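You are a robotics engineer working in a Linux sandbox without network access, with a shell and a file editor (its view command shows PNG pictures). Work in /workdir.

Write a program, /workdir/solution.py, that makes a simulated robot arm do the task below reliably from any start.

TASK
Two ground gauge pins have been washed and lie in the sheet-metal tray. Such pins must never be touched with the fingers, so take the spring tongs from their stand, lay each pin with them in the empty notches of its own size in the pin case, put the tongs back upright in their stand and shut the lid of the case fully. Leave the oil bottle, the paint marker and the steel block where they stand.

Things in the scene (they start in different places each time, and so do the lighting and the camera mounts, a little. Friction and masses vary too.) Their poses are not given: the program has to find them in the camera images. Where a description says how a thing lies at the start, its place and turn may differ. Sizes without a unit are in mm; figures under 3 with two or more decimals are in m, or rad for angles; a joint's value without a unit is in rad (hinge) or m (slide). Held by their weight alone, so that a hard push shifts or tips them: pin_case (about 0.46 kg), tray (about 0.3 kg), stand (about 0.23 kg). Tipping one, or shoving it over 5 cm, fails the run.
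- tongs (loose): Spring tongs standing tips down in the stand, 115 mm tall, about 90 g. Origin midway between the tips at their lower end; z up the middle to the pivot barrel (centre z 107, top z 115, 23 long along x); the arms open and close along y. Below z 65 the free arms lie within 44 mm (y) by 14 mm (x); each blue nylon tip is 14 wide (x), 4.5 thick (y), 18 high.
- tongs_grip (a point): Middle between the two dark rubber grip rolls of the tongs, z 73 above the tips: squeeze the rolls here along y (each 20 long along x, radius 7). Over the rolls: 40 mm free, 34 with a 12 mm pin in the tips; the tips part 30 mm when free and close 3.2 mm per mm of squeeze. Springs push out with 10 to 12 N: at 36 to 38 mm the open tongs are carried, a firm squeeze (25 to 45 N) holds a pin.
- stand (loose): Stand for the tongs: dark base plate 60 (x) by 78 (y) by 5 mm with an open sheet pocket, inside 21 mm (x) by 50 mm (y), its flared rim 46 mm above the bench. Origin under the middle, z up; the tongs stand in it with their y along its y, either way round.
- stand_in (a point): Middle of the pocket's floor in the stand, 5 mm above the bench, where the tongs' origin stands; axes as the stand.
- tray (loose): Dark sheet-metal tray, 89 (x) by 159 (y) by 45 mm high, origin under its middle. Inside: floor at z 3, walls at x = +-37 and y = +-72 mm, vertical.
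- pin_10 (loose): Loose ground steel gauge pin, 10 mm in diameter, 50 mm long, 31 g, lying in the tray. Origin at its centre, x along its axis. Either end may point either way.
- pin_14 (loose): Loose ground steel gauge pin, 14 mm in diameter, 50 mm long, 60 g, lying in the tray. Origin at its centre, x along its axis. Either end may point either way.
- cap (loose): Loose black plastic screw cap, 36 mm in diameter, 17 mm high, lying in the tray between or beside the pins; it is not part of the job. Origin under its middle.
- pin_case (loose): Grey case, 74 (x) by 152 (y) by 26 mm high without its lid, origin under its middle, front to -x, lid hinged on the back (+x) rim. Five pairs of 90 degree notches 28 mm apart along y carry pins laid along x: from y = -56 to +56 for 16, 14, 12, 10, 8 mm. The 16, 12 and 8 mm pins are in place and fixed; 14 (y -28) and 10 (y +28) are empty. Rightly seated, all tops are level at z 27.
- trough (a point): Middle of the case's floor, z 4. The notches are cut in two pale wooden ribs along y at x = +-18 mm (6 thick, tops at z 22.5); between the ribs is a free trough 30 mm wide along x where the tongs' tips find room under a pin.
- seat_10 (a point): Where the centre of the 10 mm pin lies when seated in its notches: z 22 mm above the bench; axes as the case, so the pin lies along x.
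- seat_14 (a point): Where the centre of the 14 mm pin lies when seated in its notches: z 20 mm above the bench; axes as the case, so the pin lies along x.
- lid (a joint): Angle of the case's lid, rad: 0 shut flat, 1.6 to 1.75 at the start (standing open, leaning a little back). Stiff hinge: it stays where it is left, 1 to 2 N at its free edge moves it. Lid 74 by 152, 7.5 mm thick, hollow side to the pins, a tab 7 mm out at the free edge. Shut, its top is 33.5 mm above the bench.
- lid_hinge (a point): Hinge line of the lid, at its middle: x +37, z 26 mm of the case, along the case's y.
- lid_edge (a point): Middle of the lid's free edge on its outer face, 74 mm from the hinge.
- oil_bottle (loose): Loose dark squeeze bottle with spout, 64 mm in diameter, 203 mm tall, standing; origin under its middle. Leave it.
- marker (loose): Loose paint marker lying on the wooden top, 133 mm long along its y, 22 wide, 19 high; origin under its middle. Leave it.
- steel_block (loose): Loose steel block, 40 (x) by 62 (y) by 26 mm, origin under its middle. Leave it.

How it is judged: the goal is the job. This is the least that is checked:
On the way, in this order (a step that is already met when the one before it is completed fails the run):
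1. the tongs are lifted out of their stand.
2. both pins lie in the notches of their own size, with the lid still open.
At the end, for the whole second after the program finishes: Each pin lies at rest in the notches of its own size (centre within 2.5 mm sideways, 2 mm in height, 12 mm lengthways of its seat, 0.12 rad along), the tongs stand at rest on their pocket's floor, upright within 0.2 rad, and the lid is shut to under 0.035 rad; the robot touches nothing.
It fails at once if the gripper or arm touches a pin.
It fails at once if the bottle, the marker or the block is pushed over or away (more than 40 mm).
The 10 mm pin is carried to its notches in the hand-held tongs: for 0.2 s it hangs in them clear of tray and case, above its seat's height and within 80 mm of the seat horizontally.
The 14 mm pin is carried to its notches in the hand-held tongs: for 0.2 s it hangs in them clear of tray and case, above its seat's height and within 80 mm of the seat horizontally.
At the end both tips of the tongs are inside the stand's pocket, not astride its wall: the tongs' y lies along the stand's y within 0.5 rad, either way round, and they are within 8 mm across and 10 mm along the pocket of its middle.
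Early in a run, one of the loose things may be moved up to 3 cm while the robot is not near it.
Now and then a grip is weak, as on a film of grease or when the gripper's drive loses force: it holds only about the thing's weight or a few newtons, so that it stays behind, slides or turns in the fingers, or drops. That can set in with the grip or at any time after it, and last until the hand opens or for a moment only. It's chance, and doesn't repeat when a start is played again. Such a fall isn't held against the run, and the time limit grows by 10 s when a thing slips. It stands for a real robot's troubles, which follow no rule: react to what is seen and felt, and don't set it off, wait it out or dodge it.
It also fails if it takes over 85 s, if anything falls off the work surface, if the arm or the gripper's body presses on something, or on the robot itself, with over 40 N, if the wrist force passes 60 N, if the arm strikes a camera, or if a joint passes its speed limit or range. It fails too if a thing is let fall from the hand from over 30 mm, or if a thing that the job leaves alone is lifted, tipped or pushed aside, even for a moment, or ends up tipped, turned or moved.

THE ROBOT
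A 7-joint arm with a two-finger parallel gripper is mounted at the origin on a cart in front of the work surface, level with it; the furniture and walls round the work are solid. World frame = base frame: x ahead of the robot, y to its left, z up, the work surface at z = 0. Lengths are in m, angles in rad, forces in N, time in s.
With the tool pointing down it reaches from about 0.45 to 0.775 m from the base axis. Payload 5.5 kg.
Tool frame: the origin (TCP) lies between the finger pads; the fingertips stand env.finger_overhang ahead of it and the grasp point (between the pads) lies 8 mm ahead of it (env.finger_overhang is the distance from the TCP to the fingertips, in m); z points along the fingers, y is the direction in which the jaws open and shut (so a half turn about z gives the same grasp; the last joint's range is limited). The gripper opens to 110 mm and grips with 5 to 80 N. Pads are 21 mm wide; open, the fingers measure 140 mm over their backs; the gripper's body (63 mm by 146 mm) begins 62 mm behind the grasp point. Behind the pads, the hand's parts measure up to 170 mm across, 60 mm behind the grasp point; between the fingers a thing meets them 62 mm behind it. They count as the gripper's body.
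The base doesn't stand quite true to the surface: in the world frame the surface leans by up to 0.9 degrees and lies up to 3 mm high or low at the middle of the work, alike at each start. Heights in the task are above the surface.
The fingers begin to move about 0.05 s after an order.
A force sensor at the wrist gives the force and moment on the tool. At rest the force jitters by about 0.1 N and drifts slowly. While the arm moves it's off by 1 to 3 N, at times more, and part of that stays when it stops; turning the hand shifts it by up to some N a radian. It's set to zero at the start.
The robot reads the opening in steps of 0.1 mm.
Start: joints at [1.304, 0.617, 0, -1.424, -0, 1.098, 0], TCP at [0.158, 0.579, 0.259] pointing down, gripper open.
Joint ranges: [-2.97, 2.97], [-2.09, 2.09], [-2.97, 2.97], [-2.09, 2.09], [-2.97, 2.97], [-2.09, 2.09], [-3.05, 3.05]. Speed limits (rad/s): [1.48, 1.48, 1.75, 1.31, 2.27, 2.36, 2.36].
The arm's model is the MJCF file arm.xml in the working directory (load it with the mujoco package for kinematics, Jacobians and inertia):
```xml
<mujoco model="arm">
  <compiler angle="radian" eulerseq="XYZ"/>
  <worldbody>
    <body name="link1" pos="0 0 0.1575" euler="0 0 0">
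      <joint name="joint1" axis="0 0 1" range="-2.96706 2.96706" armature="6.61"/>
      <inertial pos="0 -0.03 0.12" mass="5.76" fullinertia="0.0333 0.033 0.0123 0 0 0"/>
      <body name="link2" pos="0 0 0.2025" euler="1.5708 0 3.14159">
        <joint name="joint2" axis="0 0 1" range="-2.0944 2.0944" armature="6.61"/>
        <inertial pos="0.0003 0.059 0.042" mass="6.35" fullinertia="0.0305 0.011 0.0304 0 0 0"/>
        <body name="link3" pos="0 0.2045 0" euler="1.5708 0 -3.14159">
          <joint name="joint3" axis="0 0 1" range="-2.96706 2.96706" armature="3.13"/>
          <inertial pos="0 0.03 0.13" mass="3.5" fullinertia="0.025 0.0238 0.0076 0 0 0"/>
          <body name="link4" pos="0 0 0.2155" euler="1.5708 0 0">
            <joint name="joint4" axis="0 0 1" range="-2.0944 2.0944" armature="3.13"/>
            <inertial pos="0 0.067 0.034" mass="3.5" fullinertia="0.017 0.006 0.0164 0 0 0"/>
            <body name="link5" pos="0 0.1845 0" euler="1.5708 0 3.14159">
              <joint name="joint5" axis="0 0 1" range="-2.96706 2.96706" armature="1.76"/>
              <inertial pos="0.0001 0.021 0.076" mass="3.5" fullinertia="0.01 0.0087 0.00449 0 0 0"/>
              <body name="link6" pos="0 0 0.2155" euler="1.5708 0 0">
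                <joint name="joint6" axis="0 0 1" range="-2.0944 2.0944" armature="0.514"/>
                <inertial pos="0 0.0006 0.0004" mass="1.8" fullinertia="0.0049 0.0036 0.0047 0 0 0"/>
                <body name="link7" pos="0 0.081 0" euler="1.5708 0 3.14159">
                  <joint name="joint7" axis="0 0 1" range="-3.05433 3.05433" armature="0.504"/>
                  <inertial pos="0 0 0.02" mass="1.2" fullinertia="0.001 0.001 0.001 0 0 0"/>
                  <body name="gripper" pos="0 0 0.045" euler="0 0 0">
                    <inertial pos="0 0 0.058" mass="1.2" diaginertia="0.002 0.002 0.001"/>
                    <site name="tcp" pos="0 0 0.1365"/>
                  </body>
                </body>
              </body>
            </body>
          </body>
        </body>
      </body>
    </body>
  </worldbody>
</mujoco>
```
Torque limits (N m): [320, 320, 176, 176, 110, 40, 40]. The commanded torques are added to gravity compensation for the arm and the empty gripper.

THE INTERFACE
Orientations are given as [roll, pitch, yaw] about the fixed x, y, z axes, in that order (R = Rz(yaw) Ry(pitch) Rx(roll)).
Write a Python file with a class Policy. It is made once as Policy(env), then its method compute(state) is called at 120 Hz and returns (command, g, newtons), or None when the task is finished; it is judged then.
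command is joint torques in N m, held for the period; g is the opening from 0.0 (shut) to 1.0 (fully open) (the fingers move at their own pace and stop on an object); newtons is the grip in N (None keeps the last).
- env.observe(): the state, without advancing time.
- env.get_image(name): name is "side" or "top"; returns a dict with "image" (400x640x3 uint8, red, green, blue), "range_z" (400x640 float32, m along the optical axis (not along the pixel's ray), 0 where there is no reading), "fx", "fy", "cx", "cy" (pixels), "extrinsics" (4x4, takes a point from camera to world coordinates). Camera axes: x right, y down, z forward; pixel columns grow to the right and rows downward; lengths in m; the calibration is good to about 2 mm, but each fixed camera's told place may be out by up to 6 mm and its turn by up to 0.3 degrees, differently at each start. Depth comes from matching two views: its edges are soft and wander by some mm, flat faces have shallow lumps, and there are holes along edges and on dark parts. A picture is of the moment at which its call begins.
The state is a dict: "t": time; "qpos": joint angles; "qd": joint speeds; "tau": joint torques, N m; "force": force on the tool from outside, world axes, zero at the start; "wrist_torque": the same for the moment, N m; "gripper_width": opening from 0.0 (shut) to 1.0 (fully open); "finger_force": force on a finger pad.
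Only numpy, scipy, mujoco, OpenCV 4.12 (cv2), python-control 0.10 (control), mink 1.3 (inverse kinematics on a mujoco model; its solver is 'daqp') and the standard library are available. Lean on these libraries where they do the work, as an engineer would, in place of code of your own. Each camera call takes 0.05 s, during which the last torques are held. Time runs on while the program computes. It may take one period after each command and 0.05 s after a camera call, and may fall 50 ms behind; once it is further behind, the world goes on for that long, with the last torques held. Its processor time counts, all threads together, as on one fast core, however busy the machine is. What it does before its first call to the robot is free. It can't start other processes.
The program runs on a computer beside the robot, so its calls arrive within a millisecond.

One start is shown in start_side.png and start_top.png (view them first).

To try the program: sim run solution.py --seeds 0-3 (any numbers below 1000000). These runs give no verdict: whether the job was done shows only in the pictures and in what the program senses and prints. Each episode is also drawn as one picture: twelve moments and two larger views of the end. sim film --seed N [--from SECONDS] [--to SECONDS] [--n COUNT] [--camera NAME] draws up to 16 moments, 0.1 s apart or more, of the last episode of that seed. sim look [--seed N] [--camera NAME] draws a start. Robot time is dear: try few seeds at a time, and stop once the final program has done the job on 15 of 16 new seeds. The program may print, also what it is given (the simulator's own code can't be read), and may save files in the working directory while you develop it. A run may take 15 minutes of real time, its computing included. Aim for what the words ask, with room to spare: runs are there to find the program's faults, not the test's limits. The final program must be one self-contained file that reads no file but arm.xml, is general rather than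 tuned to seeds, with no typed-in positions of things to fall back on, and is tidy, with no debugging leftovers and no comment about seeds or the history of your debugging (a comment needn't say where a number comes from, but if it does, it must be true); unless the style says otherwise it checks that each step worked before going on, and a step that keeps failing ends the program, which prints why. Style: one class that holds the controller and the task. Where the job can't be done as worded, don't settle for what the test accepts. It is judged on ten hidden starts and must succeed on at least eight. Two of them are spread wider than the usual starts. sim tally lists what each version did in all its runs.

```bash
cd /workdir; ls -la; cat arm.xml | head -5; sim --help; nproc; python -c "import sys;print(sys.version)"
```

View /workdir/start_side.png

View /workdir/start_top.png

```text
total 836
drwxr-xr-x  3 agent agent   4096 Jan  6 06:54 .
drwxr-xr-x 23 root  root    4096 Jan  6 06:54 ..
-rw-r--r--  1 agent agent   2241 Jan  1  1970 arm.xml
drwxr-xr-x  2 agent agent   4096 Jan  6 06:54 pics
-rw-r--r--  1 agent agent 368987 Jan  1  1970 start_side.png
-rw-r--r--  1 agent agent 462972 Jan  1  1970 start_top.png
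<mujoco model="arm">
  <compiler angle="radian" eulerseq="XYZ"/>
  <worldbody>
    <body name="link1" pos="0 0 0.1575" euler="0 0 0">
      <joint name="joint1" axis="0 0 1" range="-2.96706 2.96706" armature="6.61"/>
usage: sim [-h] {run,look,film,tally} ...

positional arguments:
  {run,look,film,tally}

options:
  -h, --help            show this help message and exit
4
3.13.15 (main, Aug  5 2026, 12:25:43) [GCC 15.3.0]
```

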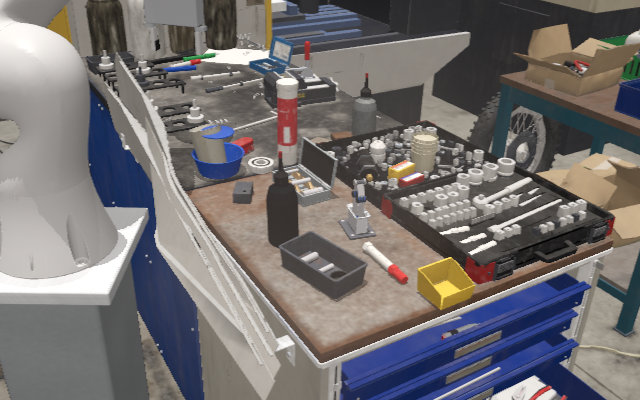

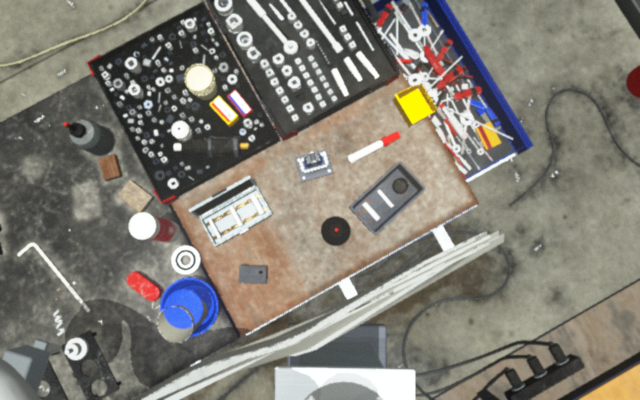

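```bash
cd /workdir; for c in run look film tally; do sim $c --help; done; ls pics; sim tally; pip list 2>/dev/null
```

```text
usage: sim run [-h] [--seeds SEEDS] [--film] program

positional arguments:
  program

options:
  -h, --help     show this help message and exit
  --seeds SEEDS
  --film
usage: sim look [-h] [--seed SEED] [--camera CAMERA]

options:
  -h, --help       show this help message and exit
  --seed SEED
  --camera CAMERA
usage: sim film [-h] [--seed SEED] [--from START] [--to STOP] [--n N]
                [--camera CAMERA]

options:
  -h, --help       show this help message and exit
  --seed SEED
  --from START
  --to STOP
  --n N
  --camera CAMERA
usage: sim tally [-h] [program]

positional arguments:
  program

options:
  -h, --help  show this help message and exit
no runs yet
```

```bash
cd /workdir; mkdir -p data dev; cat > dev/cap.py <<'E'
import numpy as np, pickle, time, os
class Policy:
    def __init__(s, env):
        s.env=env
        print([a for a in dir(env) if not a.startswith('_')], env.finger_overhang)
        print(env.observe())
        ims=[(n,env.get_image(n)) for n in ['top','side']*3]
        k=len([f for f in os.listdir('/workdir/data') if f.startswith('cap')])
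        pickle.dump(ims,open('/workdir/data/cap_%d.pkl'%time.time_ns(),'wb'))
        for n,i in ims[:2]: print(n,{k:v for k,v in i.items() if k not in('image','range_z')})
    def compute(s,st):
        return None
E
time sim run dev/cap.py --seeds 0-3; ls data pics
```

```text
seed 0: ran (1.6 s)
  peaks (forces smoothed over 0.04 s; joint_speed as a share of its limit): {'wrist_N': 0.46, 'joint_speed': 0.01}
  printed:
    ['Unreachable', 'finger_overhang', 'get_image', 'observe'] 0.021
    {'t': 0.0, 'qpos': array([ 1.30399055e+00,  6.17857763e-01,  2.35886550e-05, -1.42482032e+00,
            1.86567448e-05,  1.09828041e+00,  1.60340789e-05]), 'qd': array([-1.74592131e-03, -7.25849848e-04, -1.44100509e-03, -5.59170923e-05,
            8.22074200e-04,  2.67015156e-03,  2.65462977e-04]), 'tau': array([ 1.06041451e-01, -5.99761159e+01, -4.23483238e-01,  2.48255488e+01,
           -6.33333517e-01, -2.51610382e-02,  1.35626674e-02]), 'force': array([0., 0., 0.]), 'wrist_torque': array([-0.00220189, -0.00142426, -0.00331199]), 'finger_force': 0.0, 'gripper_width': 0.9998552036199096}
    top {'fx': 597.6683199350491, 'fy': 597.6683199350491, 'cx': 315.4393327202317, 'cy': 196.39857972407688, 'extrinsics': array([[ 0.00266181, -0.99429038,  0.10667504,  0.4135485 ],
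           [-0.99995237, -0.00364818, -0.00905245,  0.08538406],
           [ 0.00938994, -0.10664586, -0.99425273,  1.39392961],
           [ 0.        ,  0.        ,  0.        ,  1.        ]])}
    side {'fx': 639.3772810128681, 'fy': 639.3772810128681, 'cx': 314.89501784275365, 'cy': 194.55263947477064, 'extrinsics': array([[ 0.99878539, -0.03931595,  0.02969863,  0.49589124],
           [-0.04503373, -0.48383525,  0.87399966, -1.0939449 ],
           [-0.01999288, -0.87427553, -0.48501812,  0.72309362],
           [ 0.        ,  0.        ,  0.        ,  1.        ]])}
seed 1: ran (1.6 s)
  peaks (forces smoothed over 0.04 s; joint_speed as a share of its limit): {'wrist_N': 0.46, 'joint_speed': 0.01}
  printed:
    ['Unreachable', 'finger_overhang', 'get_image', 'observe'] 0.021
    {'t': 0.0, 'qpos': array([ 1.30400079e+00,  6.17867153e-01,  9.29896176e-06, -1.42483052e+00,
            2.15512629e-05,  1.09830751e+00, -4.21893118e-06]), 'qd': array([-1.49210353e-03, -8.12435749e-05,  1.87054076e-03,  1.44565642e-03,
            1.03995309e-03,  1.35263914e-03,  7.62738264e-04]), 'tau': array([ 1.08023012e-01, -5.99613712e+01, -4.16394928e-01,  2.48431008e+01,
           -6.20199134e-01, -1.94980442e-02,  1.33318052e-02]), 'force': array([0., 0., 0.]), 'wrist_torque': array([ 0.0032683 , -0.00747773,  0.00221236]), 'finger_force': 0.0, 'gripper_width': 0.9998552036199096}
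    top {'fx': 597.6683199350491, 'fy': 597.6683199350491, 'cx': 315.4393327202317, 'cy': 196.39857972407688, 'extrinsics': array([[-0.01925742, -0.99643285,  0.08216276,  0.41332477],
           [-0.99973554,  0.01815762, -0.01411202,  0.07465981],
           [ 0.0125698 , -0.0824128 , -0.99651901,  1.38952696],
           [ 0.        ,  0.        ,  0.        ,  1.        ]])}
    side {'fx': 639.3772810128681, 'fy': 639.3772810128681, 'cx': 314.89501784275365, 'cy': 194.55263947477064, 'extrinsics': array([[ 0.99961068, -0.02174769,  0.01747936,  0.51347334],
           [-0.02616537, -0.51313351,  0.85790989, -1.08877769],
           [-0.00968831, -0.85803324, -0.51350277,  0.74625787],
           [ 0.        ,  0.        ,  0.        ,  1.        ]])}
seed 2: ran (1.6 s)
  peaks (forces smoothed over 0.04 s; joint_speed as a share of its limit): {'wrist_N': 0.46, 'joint_speed': 0.01}
  printed:
    ['Unreachable', 'finger_overhang', 'get_image', 'observe'] 0.021
    {'t': 0.0, 'qpos': array([ 1.30401458e+00,  6.17867504e-01,  1.58891137e-05, -1.42482127e+00,
            1.04032867e-05,  1.09831573e+00,  2.60976629e-06]), 'qd': array([ 0.0010718 ,  0.00061129,  0.00103668, -0.00132131,  0.00082568,
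            0.00046699,  0.0002262 ]), 'tau': array([ 1.05775452e-01, -5.99749052e+01, -4.38432033e-01,  2.48253880e+01,
           -6.29294052e-01, -2.41603371e-02, -2.38604613e-03]), 'force': array([0., 0., 0.]), 'wrist_torque': array([ 0.00082311,  0.00429422, -0.0023388 ]), 'finger_force': 0.0, 'gripper_width': 0.9998552036199096}
    top {'fx': 597.6683199350491, 'fy': 597.6683199350491, 'cx': 315.4393327202317, 'cy': 196.39857972407688, 'extrinsics': array([[-0.0293175 , -0.99420593,  0.1034169 ,  0.39959643],
           [-0.99956875,  0.02898712, -0.00469638,  0.06735413],
           [ 0.00167141, -0.10350998, -0.99462701,  1.41845197],
           [ 0.        ,  0.        ,  0.        ,  1.        ]])}
    side {'fx': 639.3772810128681, 'fy': 639.3772810128681, 'cx': 314.89501784275365, 'cy': 194.55263947477064, 'extrinsics': array([[ 0.99920844, -0.03015241,  0.02594859,  0.51855245],
           [-0.03725036, -0.48027408,  0.87632712, -1.09386741],
           [-0.01396094, -0.87660005, -0.4810171 ,  0.7413834 ],
           [ 0.        ,  0.        ,  0.        ,  1.        ]])}
seed 3: ran (1.6 s)
  peaks (forces smoothed over 0.04 s; joint_speed as a share of its limit): {'wrist_N': 0.46, 'joint_speed': 0.01}
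  printed:
    ['Unreachable', 'finger_overhang', 'get_image', 'observe'] 0.021
    {'t': 0.0, 'qpos': array([ 1.30400465e+00,  6.17865660e-01,  5.65494296e-06, -1.42482244e+00,
            3.53420019e-05,  1.09830211e+00,  5.84078798e-06]), 'qd': array([ 1.65779406e-04,  9.53854936e-04, -3.46042845e-04, -9.17183113e-04,
           -1.52402588e-05, -1.02098135e-03, -1.53063894e-07]), 'tau': array([ 1.20745155e-01, -5.99686087e+01, -4.30733993e-01,  2.48119224e+01,
           -6.29677387e-01, -1.56021489e-02,  1.64090851e-02]), 'force': array([0., 0., 0.]), 'wrist_torque': array([-0.0021752 , -0.00302392, -0.0046241 ]), 'finger_force': 0.0, 'gripper_width': 0.9998552036199096}
    top {'fx': 597.6683199350491, 'fy': 597.6683199350491, 'cx': 315.4393327202317, 'cy': 196.39857972407688, 'extrinsics': array([[-0.01247568, -0.99588656,  0.08974589,  0.41484679],
           [-0.99991476,  0.01207964, -0.00495473,  0.06688952],
           [ 0.00385025, -0.08980005, -0.99595237,  1.41337239],
           [ 0.        ,  0.        ,  0.        ,  1.        ]])}
    side {'fx': 639.3772810128681, 'fy': 639.3772810128681, 'cx': 314.89501784275365, 'cy': 194.55263947477064, 'extrinsics': array([[ 0.99914287,  0.00576297,  0.04099168,  0.49550509],
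           [-0.03268678, -0.4977633 ,  0.86669676, -1.09634909],
           [ 0.0253989 , -0.86729377, -0.49714827,  0.7380984 ],
           [ 0.        ,  0.        ,  0.        ,  1.        ]])}
4 run
data:
cap_1799218520631537632.pkl
cap_1799218520857382089.pkl
cap_1799218521196765543.pkl
cap_1799218522752100129.pkl

pics:

real	0m20.542s
user	0m0.043s
sys	0m0.012s
```

```bash
cd /workdir; cat > dev/v.py <<'E'
import pickle,glob,numpy as np,cv2
def load():
    return [pickle.load(open(f,'rb')) for f in sorted(glob.glob('/workdir/data/cap_*.pkl'))]
def cloud(i):
    v,u=np.mgrid[:400,:640]; z=i['range_z']
    P=np.stack([(u-i['cx'])/i['fx']*z,(v-i['cy'])/i['fy']*z,z],-1)
    T=i['extrinsics']; return P@T[:3,:3].T+T[:3,3]
if __name__=='__main__':
  for k,c in enumerate(load()):
    t=c[0][1]; s=c[1][1]
    print(k,t['extrinsics'][:3,3])
    rows=[]
    for i,(a,b,cc,d) in ((t,(80,340,160,490)),(s,(110,370,170,500))):
        H=cloud(i)[...,2]; h=cv2.applyColorMap(np.clip((H+.01)/.13*255,0,255).astype('u1'),cv2.COLORMAP_TURBO); h[i['range_z']==0]=0
        rows.append(np.hstack([cv2.resize(x[a:b,cc:d],None,fx=3,fy=3,interpolation=cv2.INTER_CUBIC if n==0 else cv2.INTER_NEAREST) for n,x in enumerate((i['image'][...,::-1],h))]))
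    cv2.imwrite(f'/workdir/data/v{k}.png',np.vstack(rows))
E
python dev/v.py
```

View /workdir/data/v0.png

View /workdir/data/v1.png

```text
0 [0.41332477 0.07465981 1.38952696]
1 [0.4135485  0.08538406 1.39392961]
2 [0.41484679 0.06688952 1.41337239]
3 [0.39959643 0.06735413 1.41845197]
```

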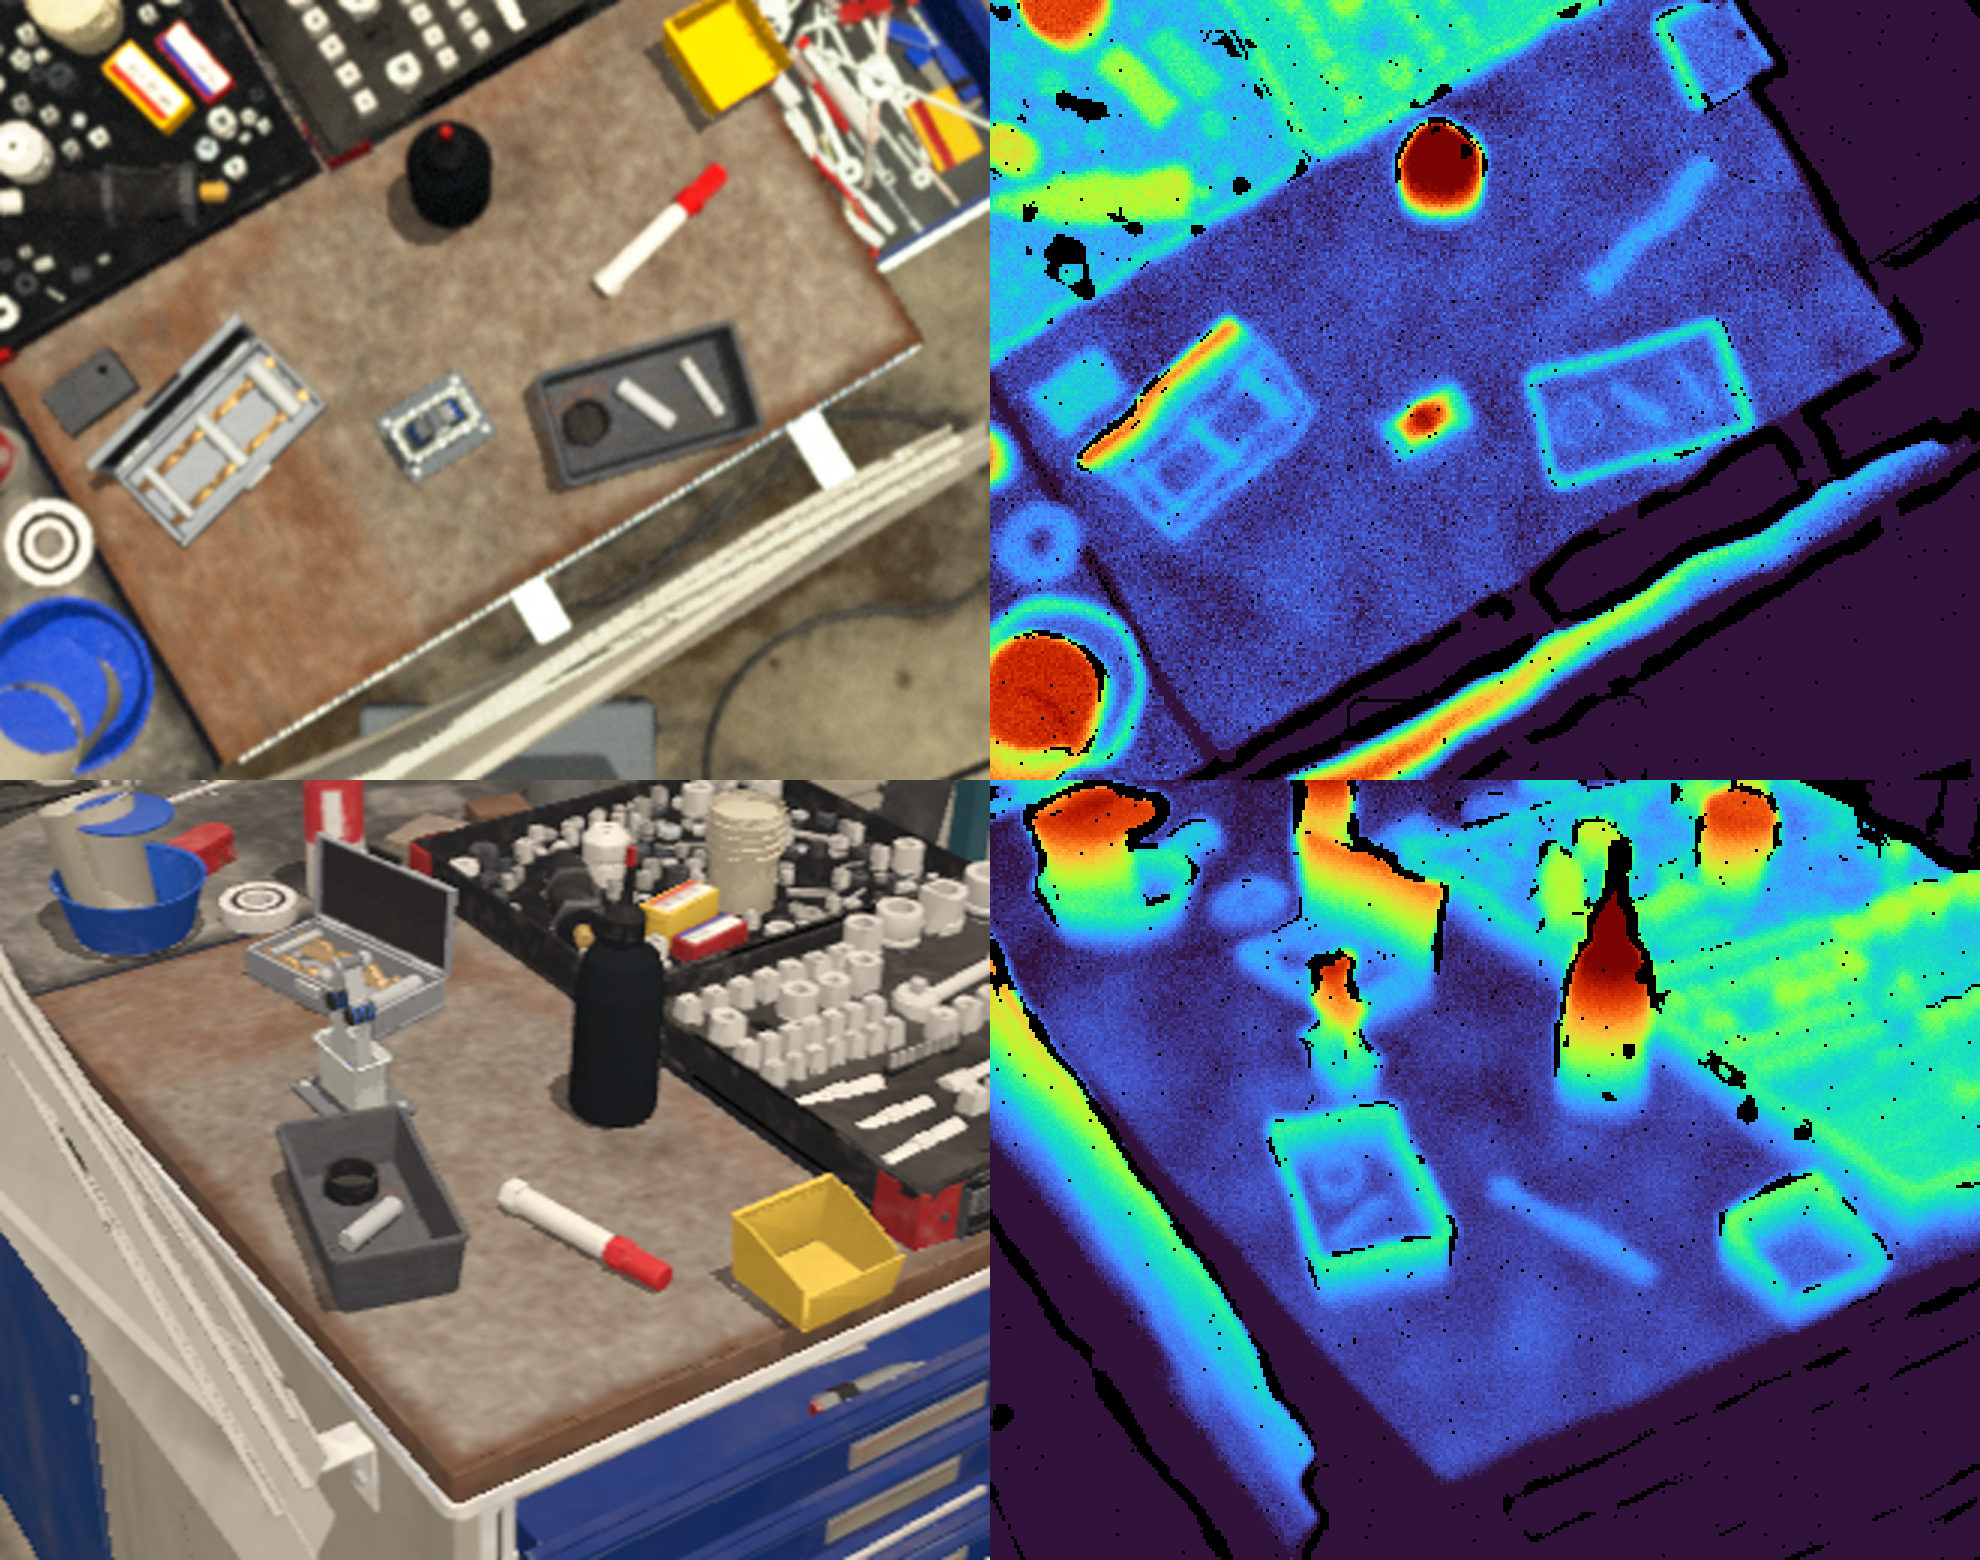

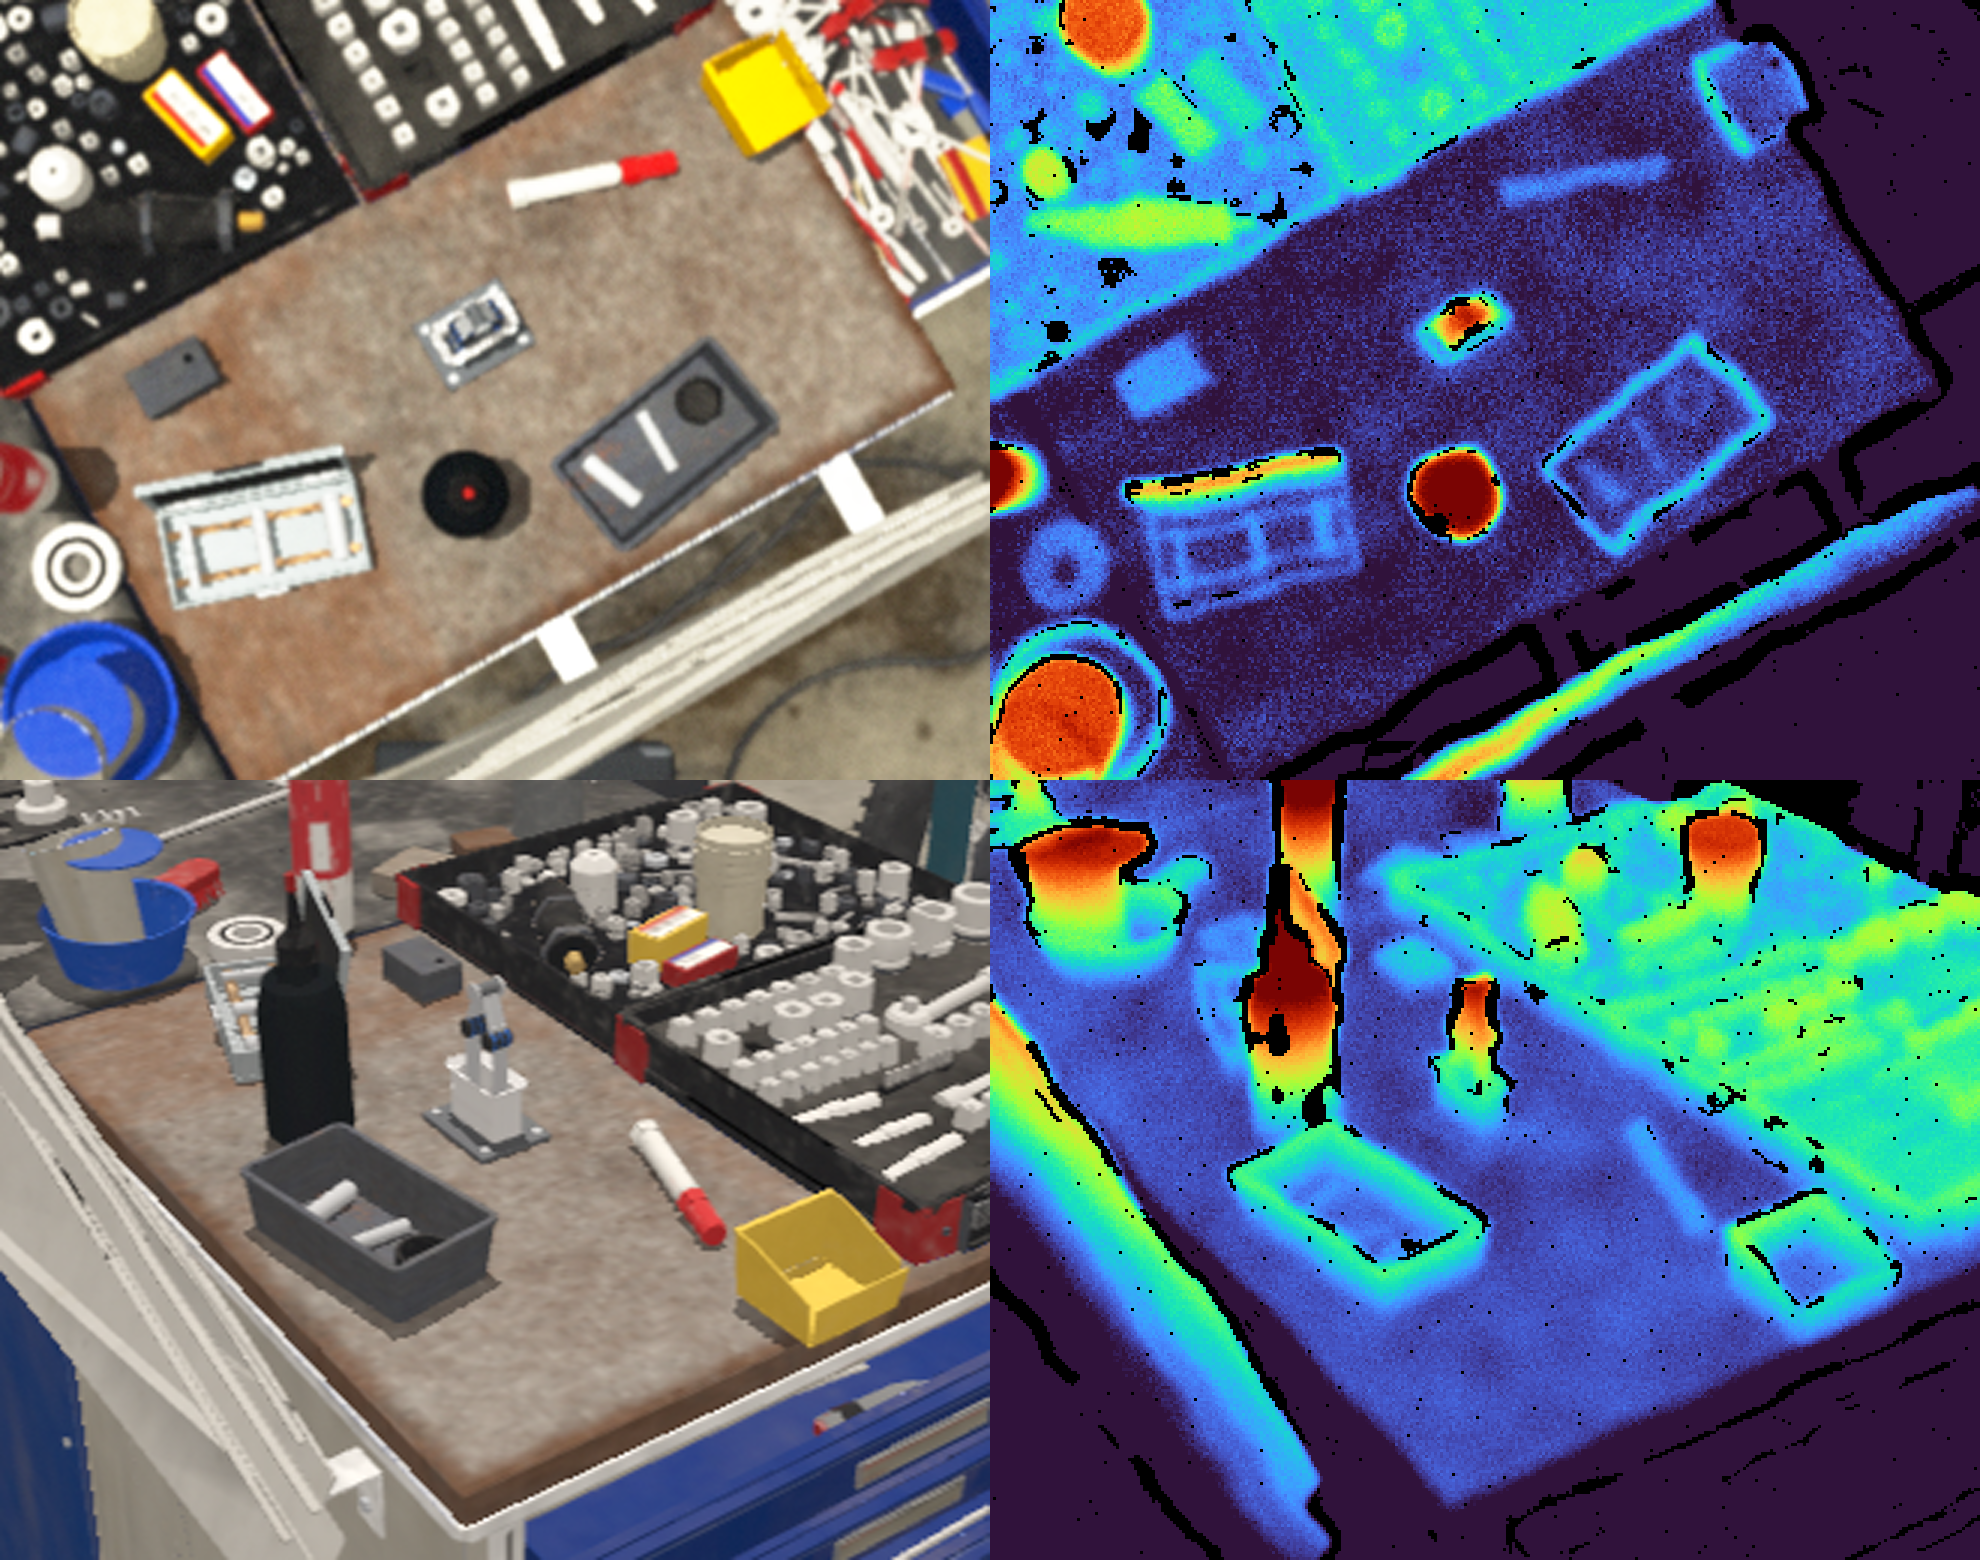

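```bash
cd /workdir; sim run dev/cap.py --seeds 4-15 | grep -c ran; ls data | wc -l; cat > dev/v2.py <<'E'
from v import *
def ortho(i,z=0,x0=.33,x1=.9,y0=-.45,y1=.42,res=.0015):
    X,Y=np.meshgrid(np.arange(x1,x0,-res),np.arange(y1,y0,-res),indexing='ij')
    T=np.linalg.inv(i['extrinsics']); P=np.stack([X,Y,X*0+z],-1)@T[:3,:3].T+T[:3,3]
    return cv2.remap(i['image'],(P[...,0]/P[...,2]*i['fx']+i['cx']).astype('f4'),(P[...,1]/P[...,2]*i['fy']+i['cy']).astype('f4'),cv2.INTER_CUBIC)
if __name__=='__main__':
  C=load()
  o=[ortho(c[0][1],res=.0018)[...,::-1] for c in C]
  cv2.imwrite('/workdir/data/all.png',np.vstack([np.hstack(o[k:k+4]) for k in range(0,16,4)]))
E
python dev/v2.py; sim look --seed 3; sim look --seed 3 --camera foo; ls pics
```

View /workdir/data/all.png

```text
12
20
picture: /workdir/pics/look_1.png
look_1.png
refused: cameras: side, top
```

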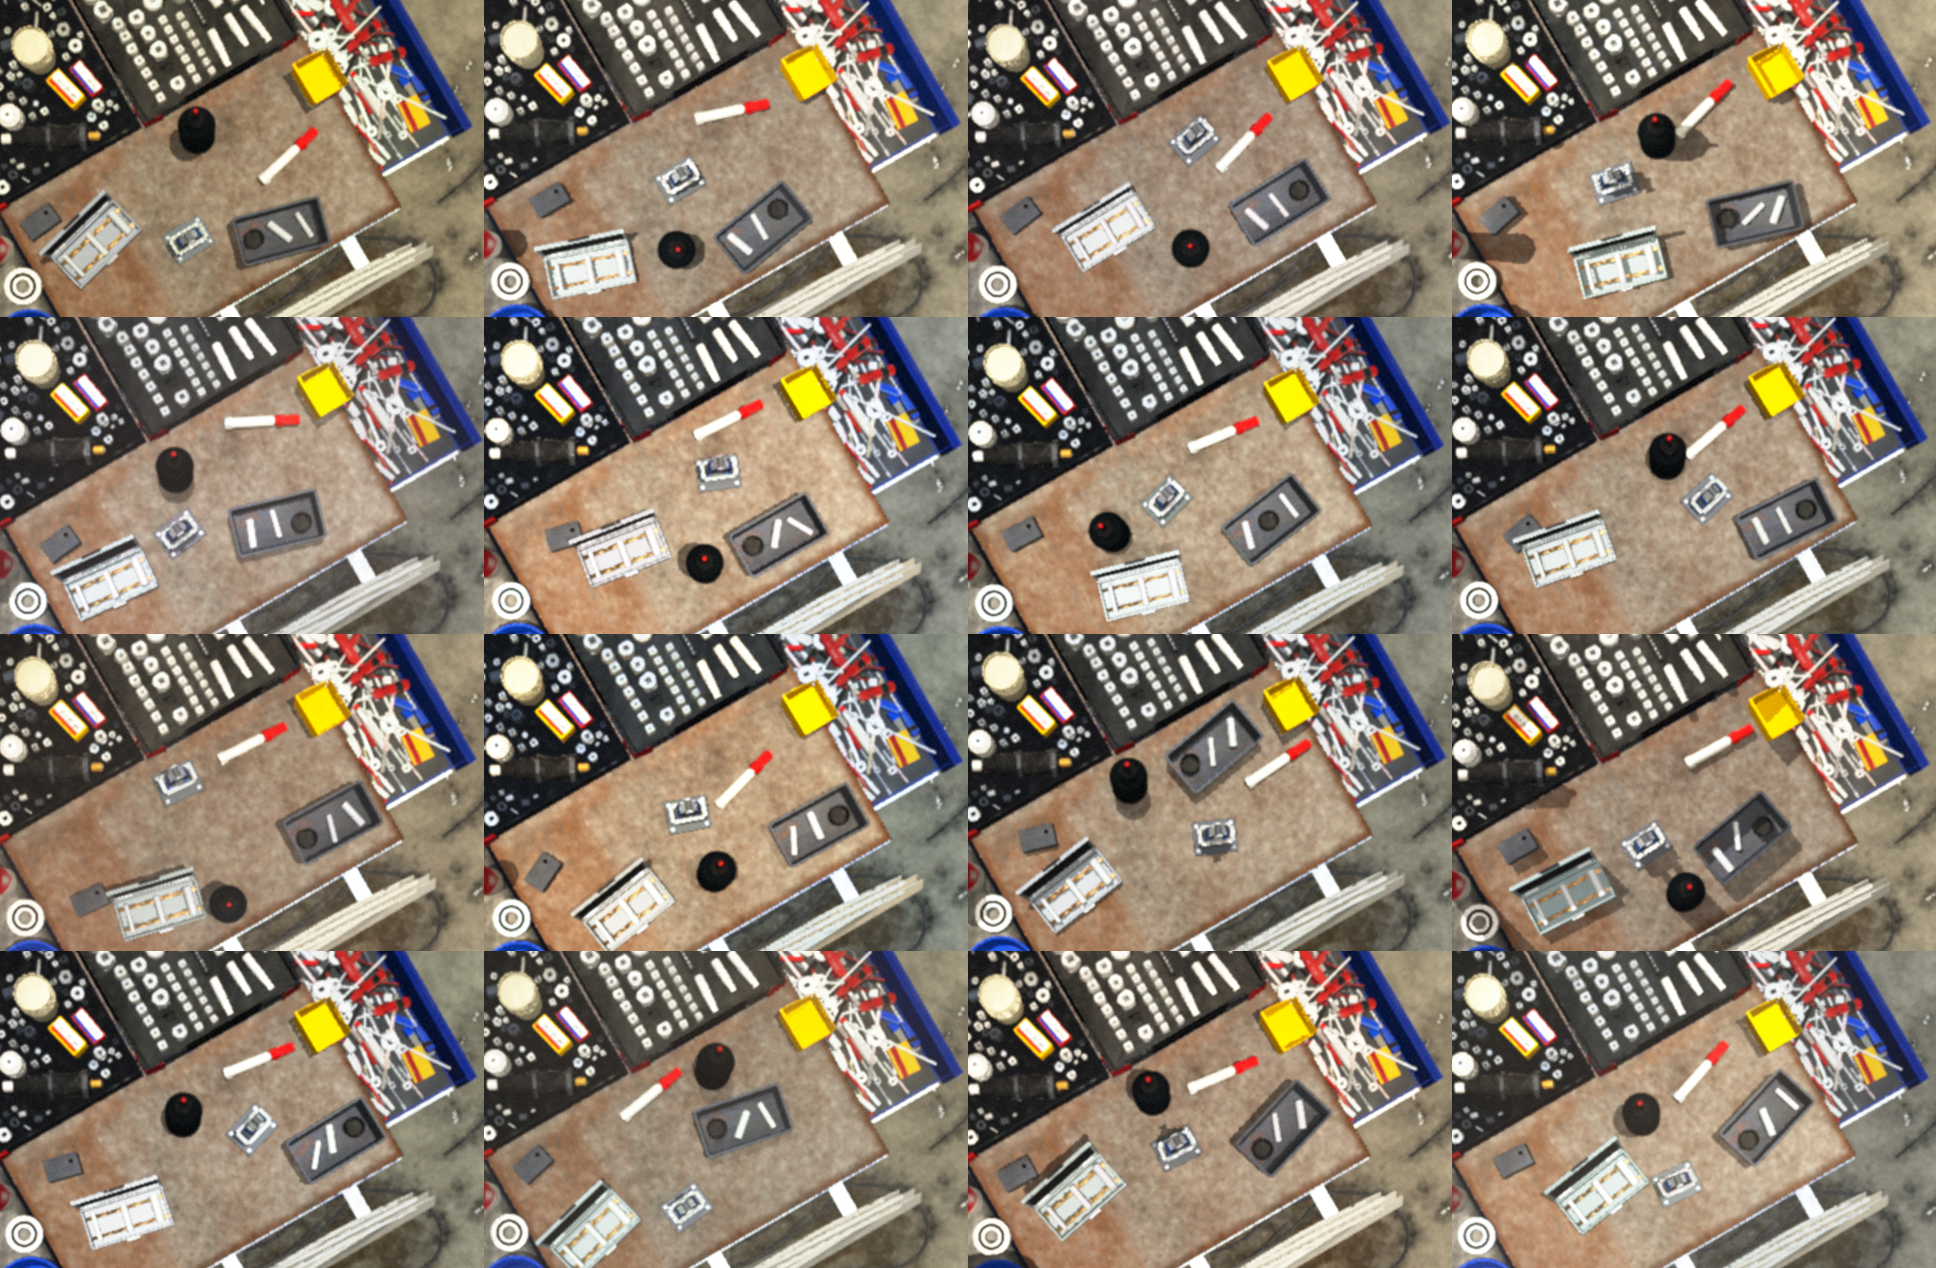

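```bash
cd /workdir; cat > dev/v3.py <<'E'
from v import *
C=load()
def crop(im,u,v,r,f): return cv2.resize(im[v-r:v+r,u-r:u+r],None,fx=f,fy=f,interpolation=cv2.INTER_CUBIC)[...,::-1]
t=np.mean([C[0][k][1]['image'] for k in (0,2,4)],0).astype('u1'); s=np.mean([C[0][k][1]['image'] for k in (1,3,5)],0).astype('u1')
t1=C[1][0][1]['image']; s1=C[1][1][1]['image']
cv2.imwrite('/workdir/data/z.png',np.vstack([np.hstack([crop(t,230,224,48,7),crop(t,305,222,24,14),crop(t,375,214,48,7)]),np.hstack([crop(s,287,165,48,7),crop(s1,332,205,42,8),crop(t1,245,255,48,7)])]))
for k in (0,1):
  a,b=C[0][k][1],C[0][k+2][1]
  d=(a['range_z']-b['range_z'])[150:300,220:420]; m=(a['range_z']*b['range_z'])[150:300,220:420]>0
  print(np.std(d[m]),np.median(abs(d[m])), np.std(cv2.blur(d*m,(9,9))), np.std(a['image'].astype(float)-b['image']), abs(a['extrinsics']-b['extrinsics']).max())
E
python dev/v3.py
```

View /workdir/data/z.png

View /workdir/pics/look_1.png

```text
0.0060522053 0.0033015013 0.0020960418 2.599444276390533 0.0
0.0057655834 0.003379345 0.0028899314 0.7564686310130513 0.0
```

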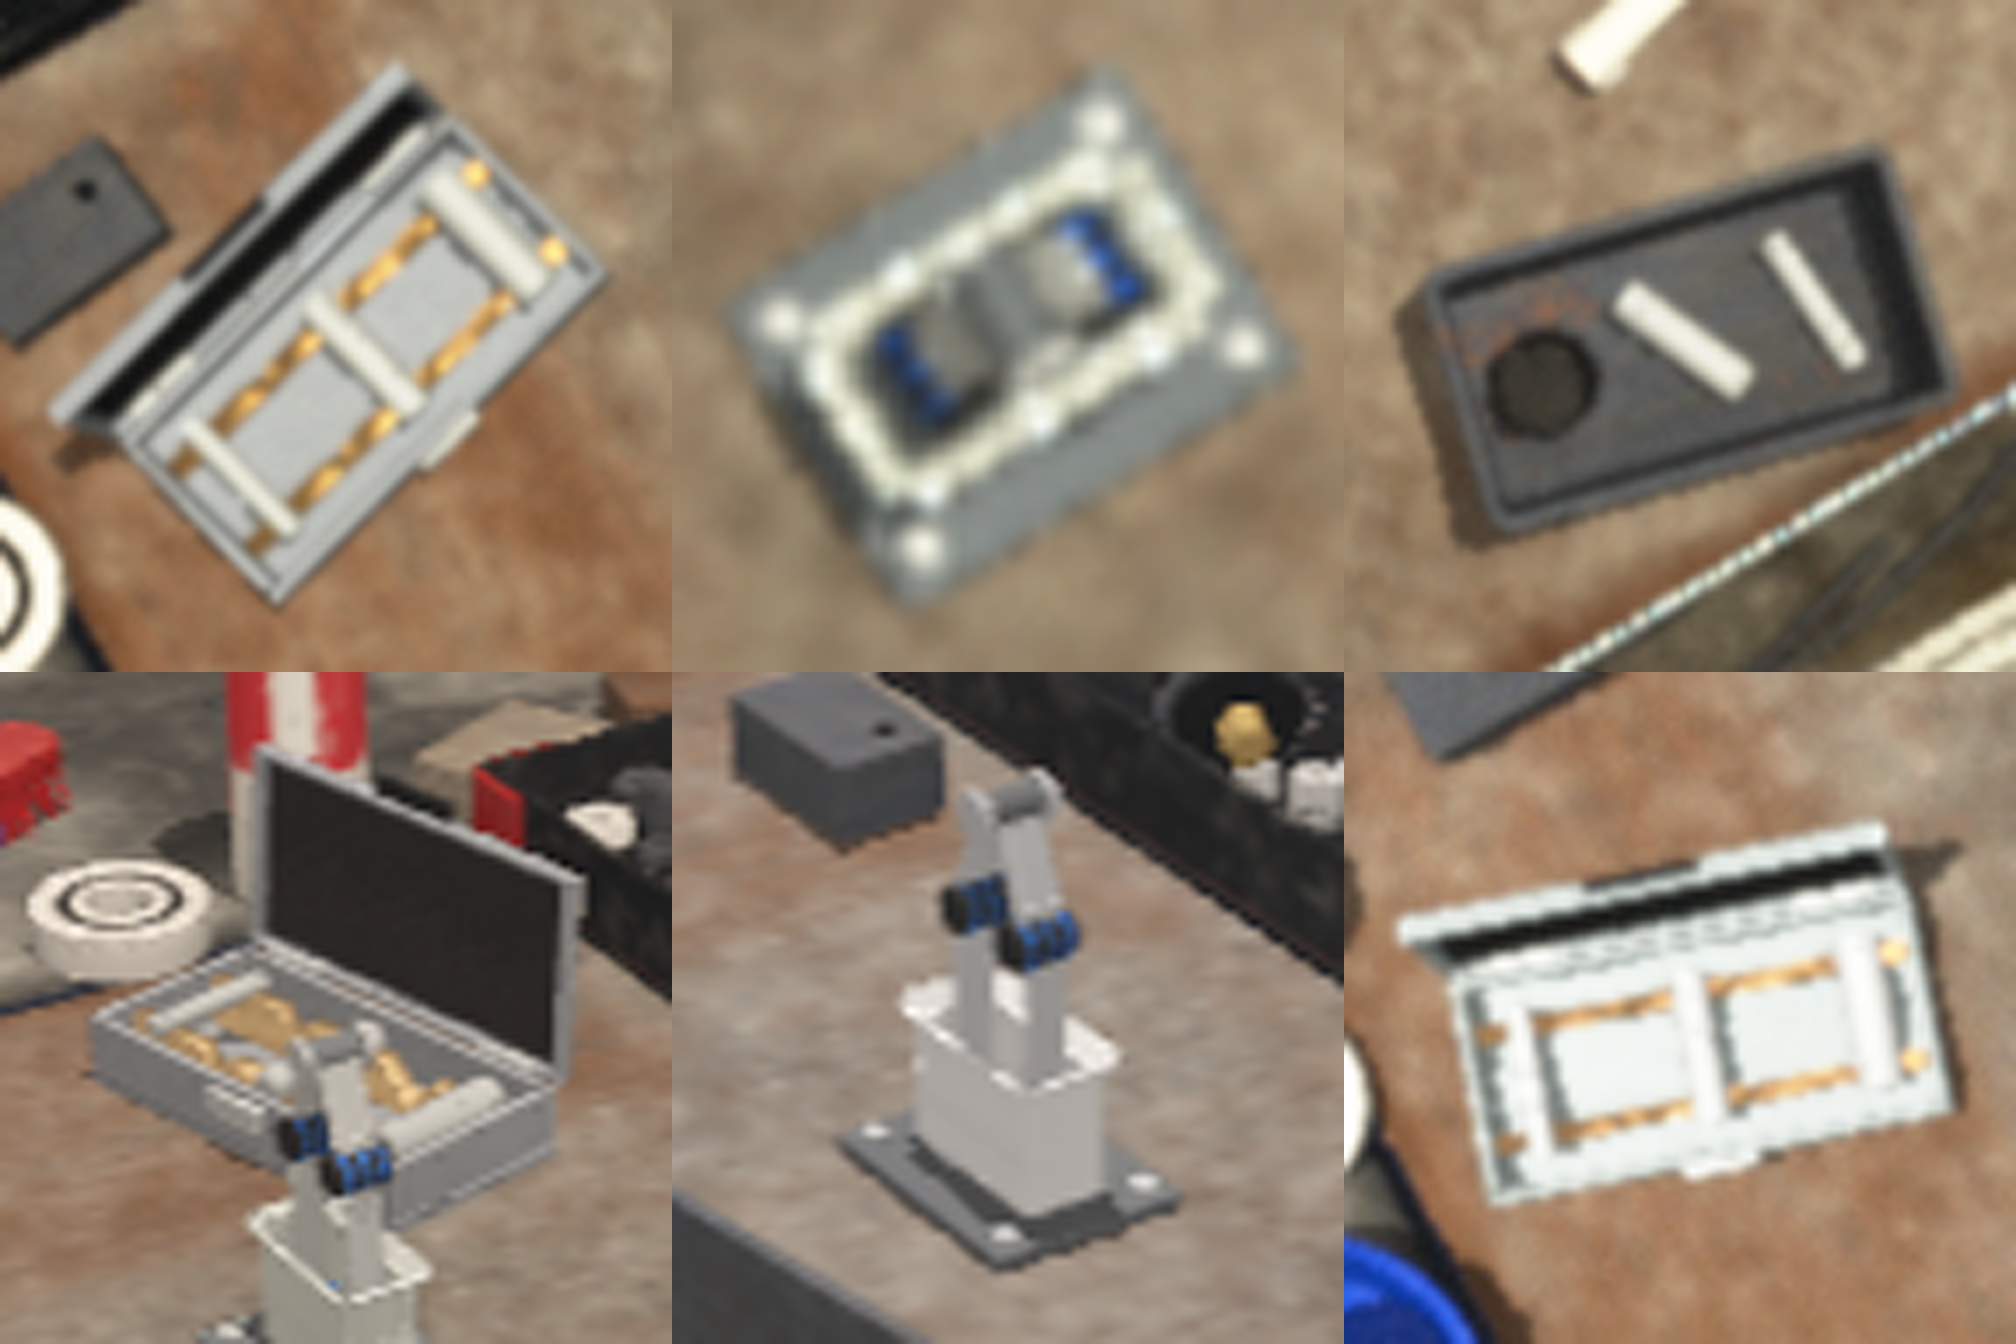

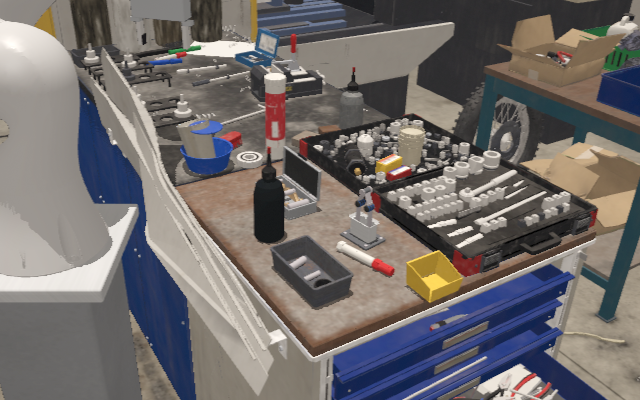

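```bash
cd /workdir; cat > dev/ex1.py <<'E'
import numpy as np, pickle, time, mujoco, mink
from scipy.spatial.transform import Rotation as Rot, Slerp
DT=1/120
def down(yaw,pitch=0,roll=0): return Rot.from_euler('ZYX',[yaw,pitch,roll]).as_matrix()@np.diag([-1.,1,-1])
class Policy:
    def __init__(s, env):
        s.m=mujoco.MjModel.from_xml_path('arm.xml'); s.d=mujoco.MjData(s.m)
        s.cfg=mink.Configuration(s.m); s.ft=mink.FrameTask('tcp','site',1.,.3); s.pt=mink.PostureTask(s.m,cost=[0,0,3e-3,0,0,0,0]); s.pt.set_target(np.zeros(7))
        s.lim=[mink.ConfigurationLimit(s.m)]
        s.env=env; s.st=env.observe(); s.q=s.st['qpos'].copy(); s.v=np.zeros(7); s.a=np.zeros(7); s.I=np.zeros(7); s.g=1.;s.N=20
        s.p,s.R=s.fk(s.q); print(s.p,s.R.round(2)); s.log=[]; s.ims=[]; s.gen=s.run()
    def fk(s,q):
        s.d.qpos[:]=q; mujoco.mj_kinematics(s.m,s.d); return s.d.site_xpos[0].copy(),s.d.site_xmat[0].reshape(3,3).copy()
    def ref(s,p,R):
        s.cfg.update(s.q); s.ft.set_target(mink.SE3.from_rotation_and_translation(mink.SO3.from_matrix(R),p))
        v=mink.solve_ik(s.cfg,[s.ft,s.pt],DT,'daqp',damping=1e-4,limits=s.lim)
        s.a=(v-s.v)/DT; s.v=v; s.q=s.q+v*DT; s.p,s.R=p,R
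    def move(s,p,R,T):
        p0=s.p; p=np.array(p); sl=Slerp([0,1],Rot.from_matrix([s.R,R])); n=int(T/DT)
        for k in range(1,n+1):
            u=k/n; u=u**3*(10-15*u+6*u*u); s.ref(p0+(p-p0)*u,sl(min(u,1)).as_matrix()); yield
        s.v=s.v*0; s.a=s.a*0
    def wait(s,T):
        for k in range(int(T/DT)): yield
    def snap(s):
        yield from s.wait(.4)
        for n in('top','side'):
            s.ims.append((n,s.env.get_image(n),s.st)); yield
    def run(s):
        yield from s.snap()
        yield from s.move([.45,.4,.3],down(.6),1.4)
        yield from s.move([.58,.0,.27],down(0),1.5)
        yield from s.snap()
        s.g=.3
        yield from s.wait(.6)
        yield from s.snap()
        yield from s.move([.66,.0,.27],down(0,-.9),1.5)
        yield from s.snap()
        s.g=1
        yield from s.wait(.6)
        yield from s.snap()
        yield from s.move([.58,.0,.27],down(1.57),2.)
        yield from s.snap()
        s.g=0
        yield from s.wait(.9)
        yield from s.snap()
        t=time.process_time()
        while time.process_time()-t<.5: pass
        yield from s.wait(.6)
        pickle.dump((s.ims,s.log),open('/workdir/data/ex1.pkl','wb'))
    def compute(s,st):
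        s.st=st; t0=time.process_time()
        try: next(s.gen)
        except StopIteration: return None
        q,qd=st['qpos'],st['qd']; d=s.d; d.qpos[:]=q; d.qvel[:]=s.v; mujoco.mj_forward(s.m,d); b=d.qfrc_bias.copy(); d.qvel[:]=0; mujoco.mj_forward(s.m,d); b-=d.qfrc_bias
        M=np.zeros((7,7)); mujoco.mj_fullM(s.m,d,M) if not hasattr(d,'qM') else mujoco.mj_fullM(s.m,M,d.qM)
        e=s.q-s.v*DT-q; w=24
        s.I+=M@e*w**3*.2*DT
        tau=M@(s.a+w*w*e+1.6*w*(s.v-qd))+b+s.I
        s.log.append(np.r_[st['t'],e,qd,s.I,tau,st['force'],st['gripper_width'],st['finger_force'],s.fk(q)[0]-s.fk(q+e)[0],time.process_time()-t0])
        return tau,s.g,s.N
E
sim run dev/ex1.py --seeds 1; python -c "import matplotlib" ; python -c "import mujoco;print(mujoco.__version__)"
```

```text
seed 1: stopped at 0.00 s: the program stopped with an error, or used up its computing time (0.0 s)
  peaks (forces smoothed over 0.04 s; joint_speed as a share of its limit): {'wrist_N': 0.0, 'joint_speed': 0.0}
  printed:
    Traceback (most recent call last):
      File "/workdir/dev/ex1.py", line 56, in compute
        M=np.zeros((7,7)); mujoco.mj_fullM(s.m,d,M) if not hasattr(d,'qM') else mujoco.mj_fullM(s.m,M,d.qM)
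                                                                                ~~~~~~~~~~~~~~~^^^^^^^^^^^^
    TypeError: mj_fullM(): incompatible function arguments. The following argument types are supported:
        1. (m: mujoco._structs.MjModel, d: mujoco._structs.MjData, dst: typing.Annotated[numpy.typing.NDArray[numpy.float64], "[m, n]", "flags.writeable", "flags.c_contiguous"]) -> None
    
    Invoked with: <mujoco._structs.MjModel object at 0x7f18cfd0fd30>, array([[0., 0., 0., 0., 0., 0., 0.],
           [0., 0., 0., 0., 0., 0., 0.],
           [0., 0., 0., 0., 0., 0., 0.],
           [0., 0., 0., 0., 0., 0., 0.],
           [0., 0., 0., 0., 0., 0., 0.],
           [0., 0., 0., 0., 0., 0., 0.],
           [0., 0., 0., 0., 0., 0., 0.]]), array([ 9.46873392e+00,  1.03001781e+01,  1.19487085e-02,  4.26019389e+00,
            4.93152706e-02,  1.65602733e+00,  4.26580119e+00, -3.91484823e-03,
           -1.19118970e+00,  1.21739936e-02,  1.81537623e+00, -1.88556334e-02,
            1.50980738e-01,  2.32986553e-02,  1.77743451e-01,  5.74569048e-01,
           -3.75345165e-07, -1.23023847e-01,  2.61708619e-06,  5.61969144e-03,
            3.47463688e-06,  5.06000000e-01, -7.34641020e-09,  9.10212383e-04,
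           -3.77204745e-08, -1.62955080e-03,  6.04744662e-08, -1.99999966e-03])
    [0.1581074  0.5785245  0.25801466] [[-0.26 -0.96  0.  ]
     [-0.96  0.26  0.  ]
     [-0.    0.   -1.  ]]
1 run
3.10.0
```

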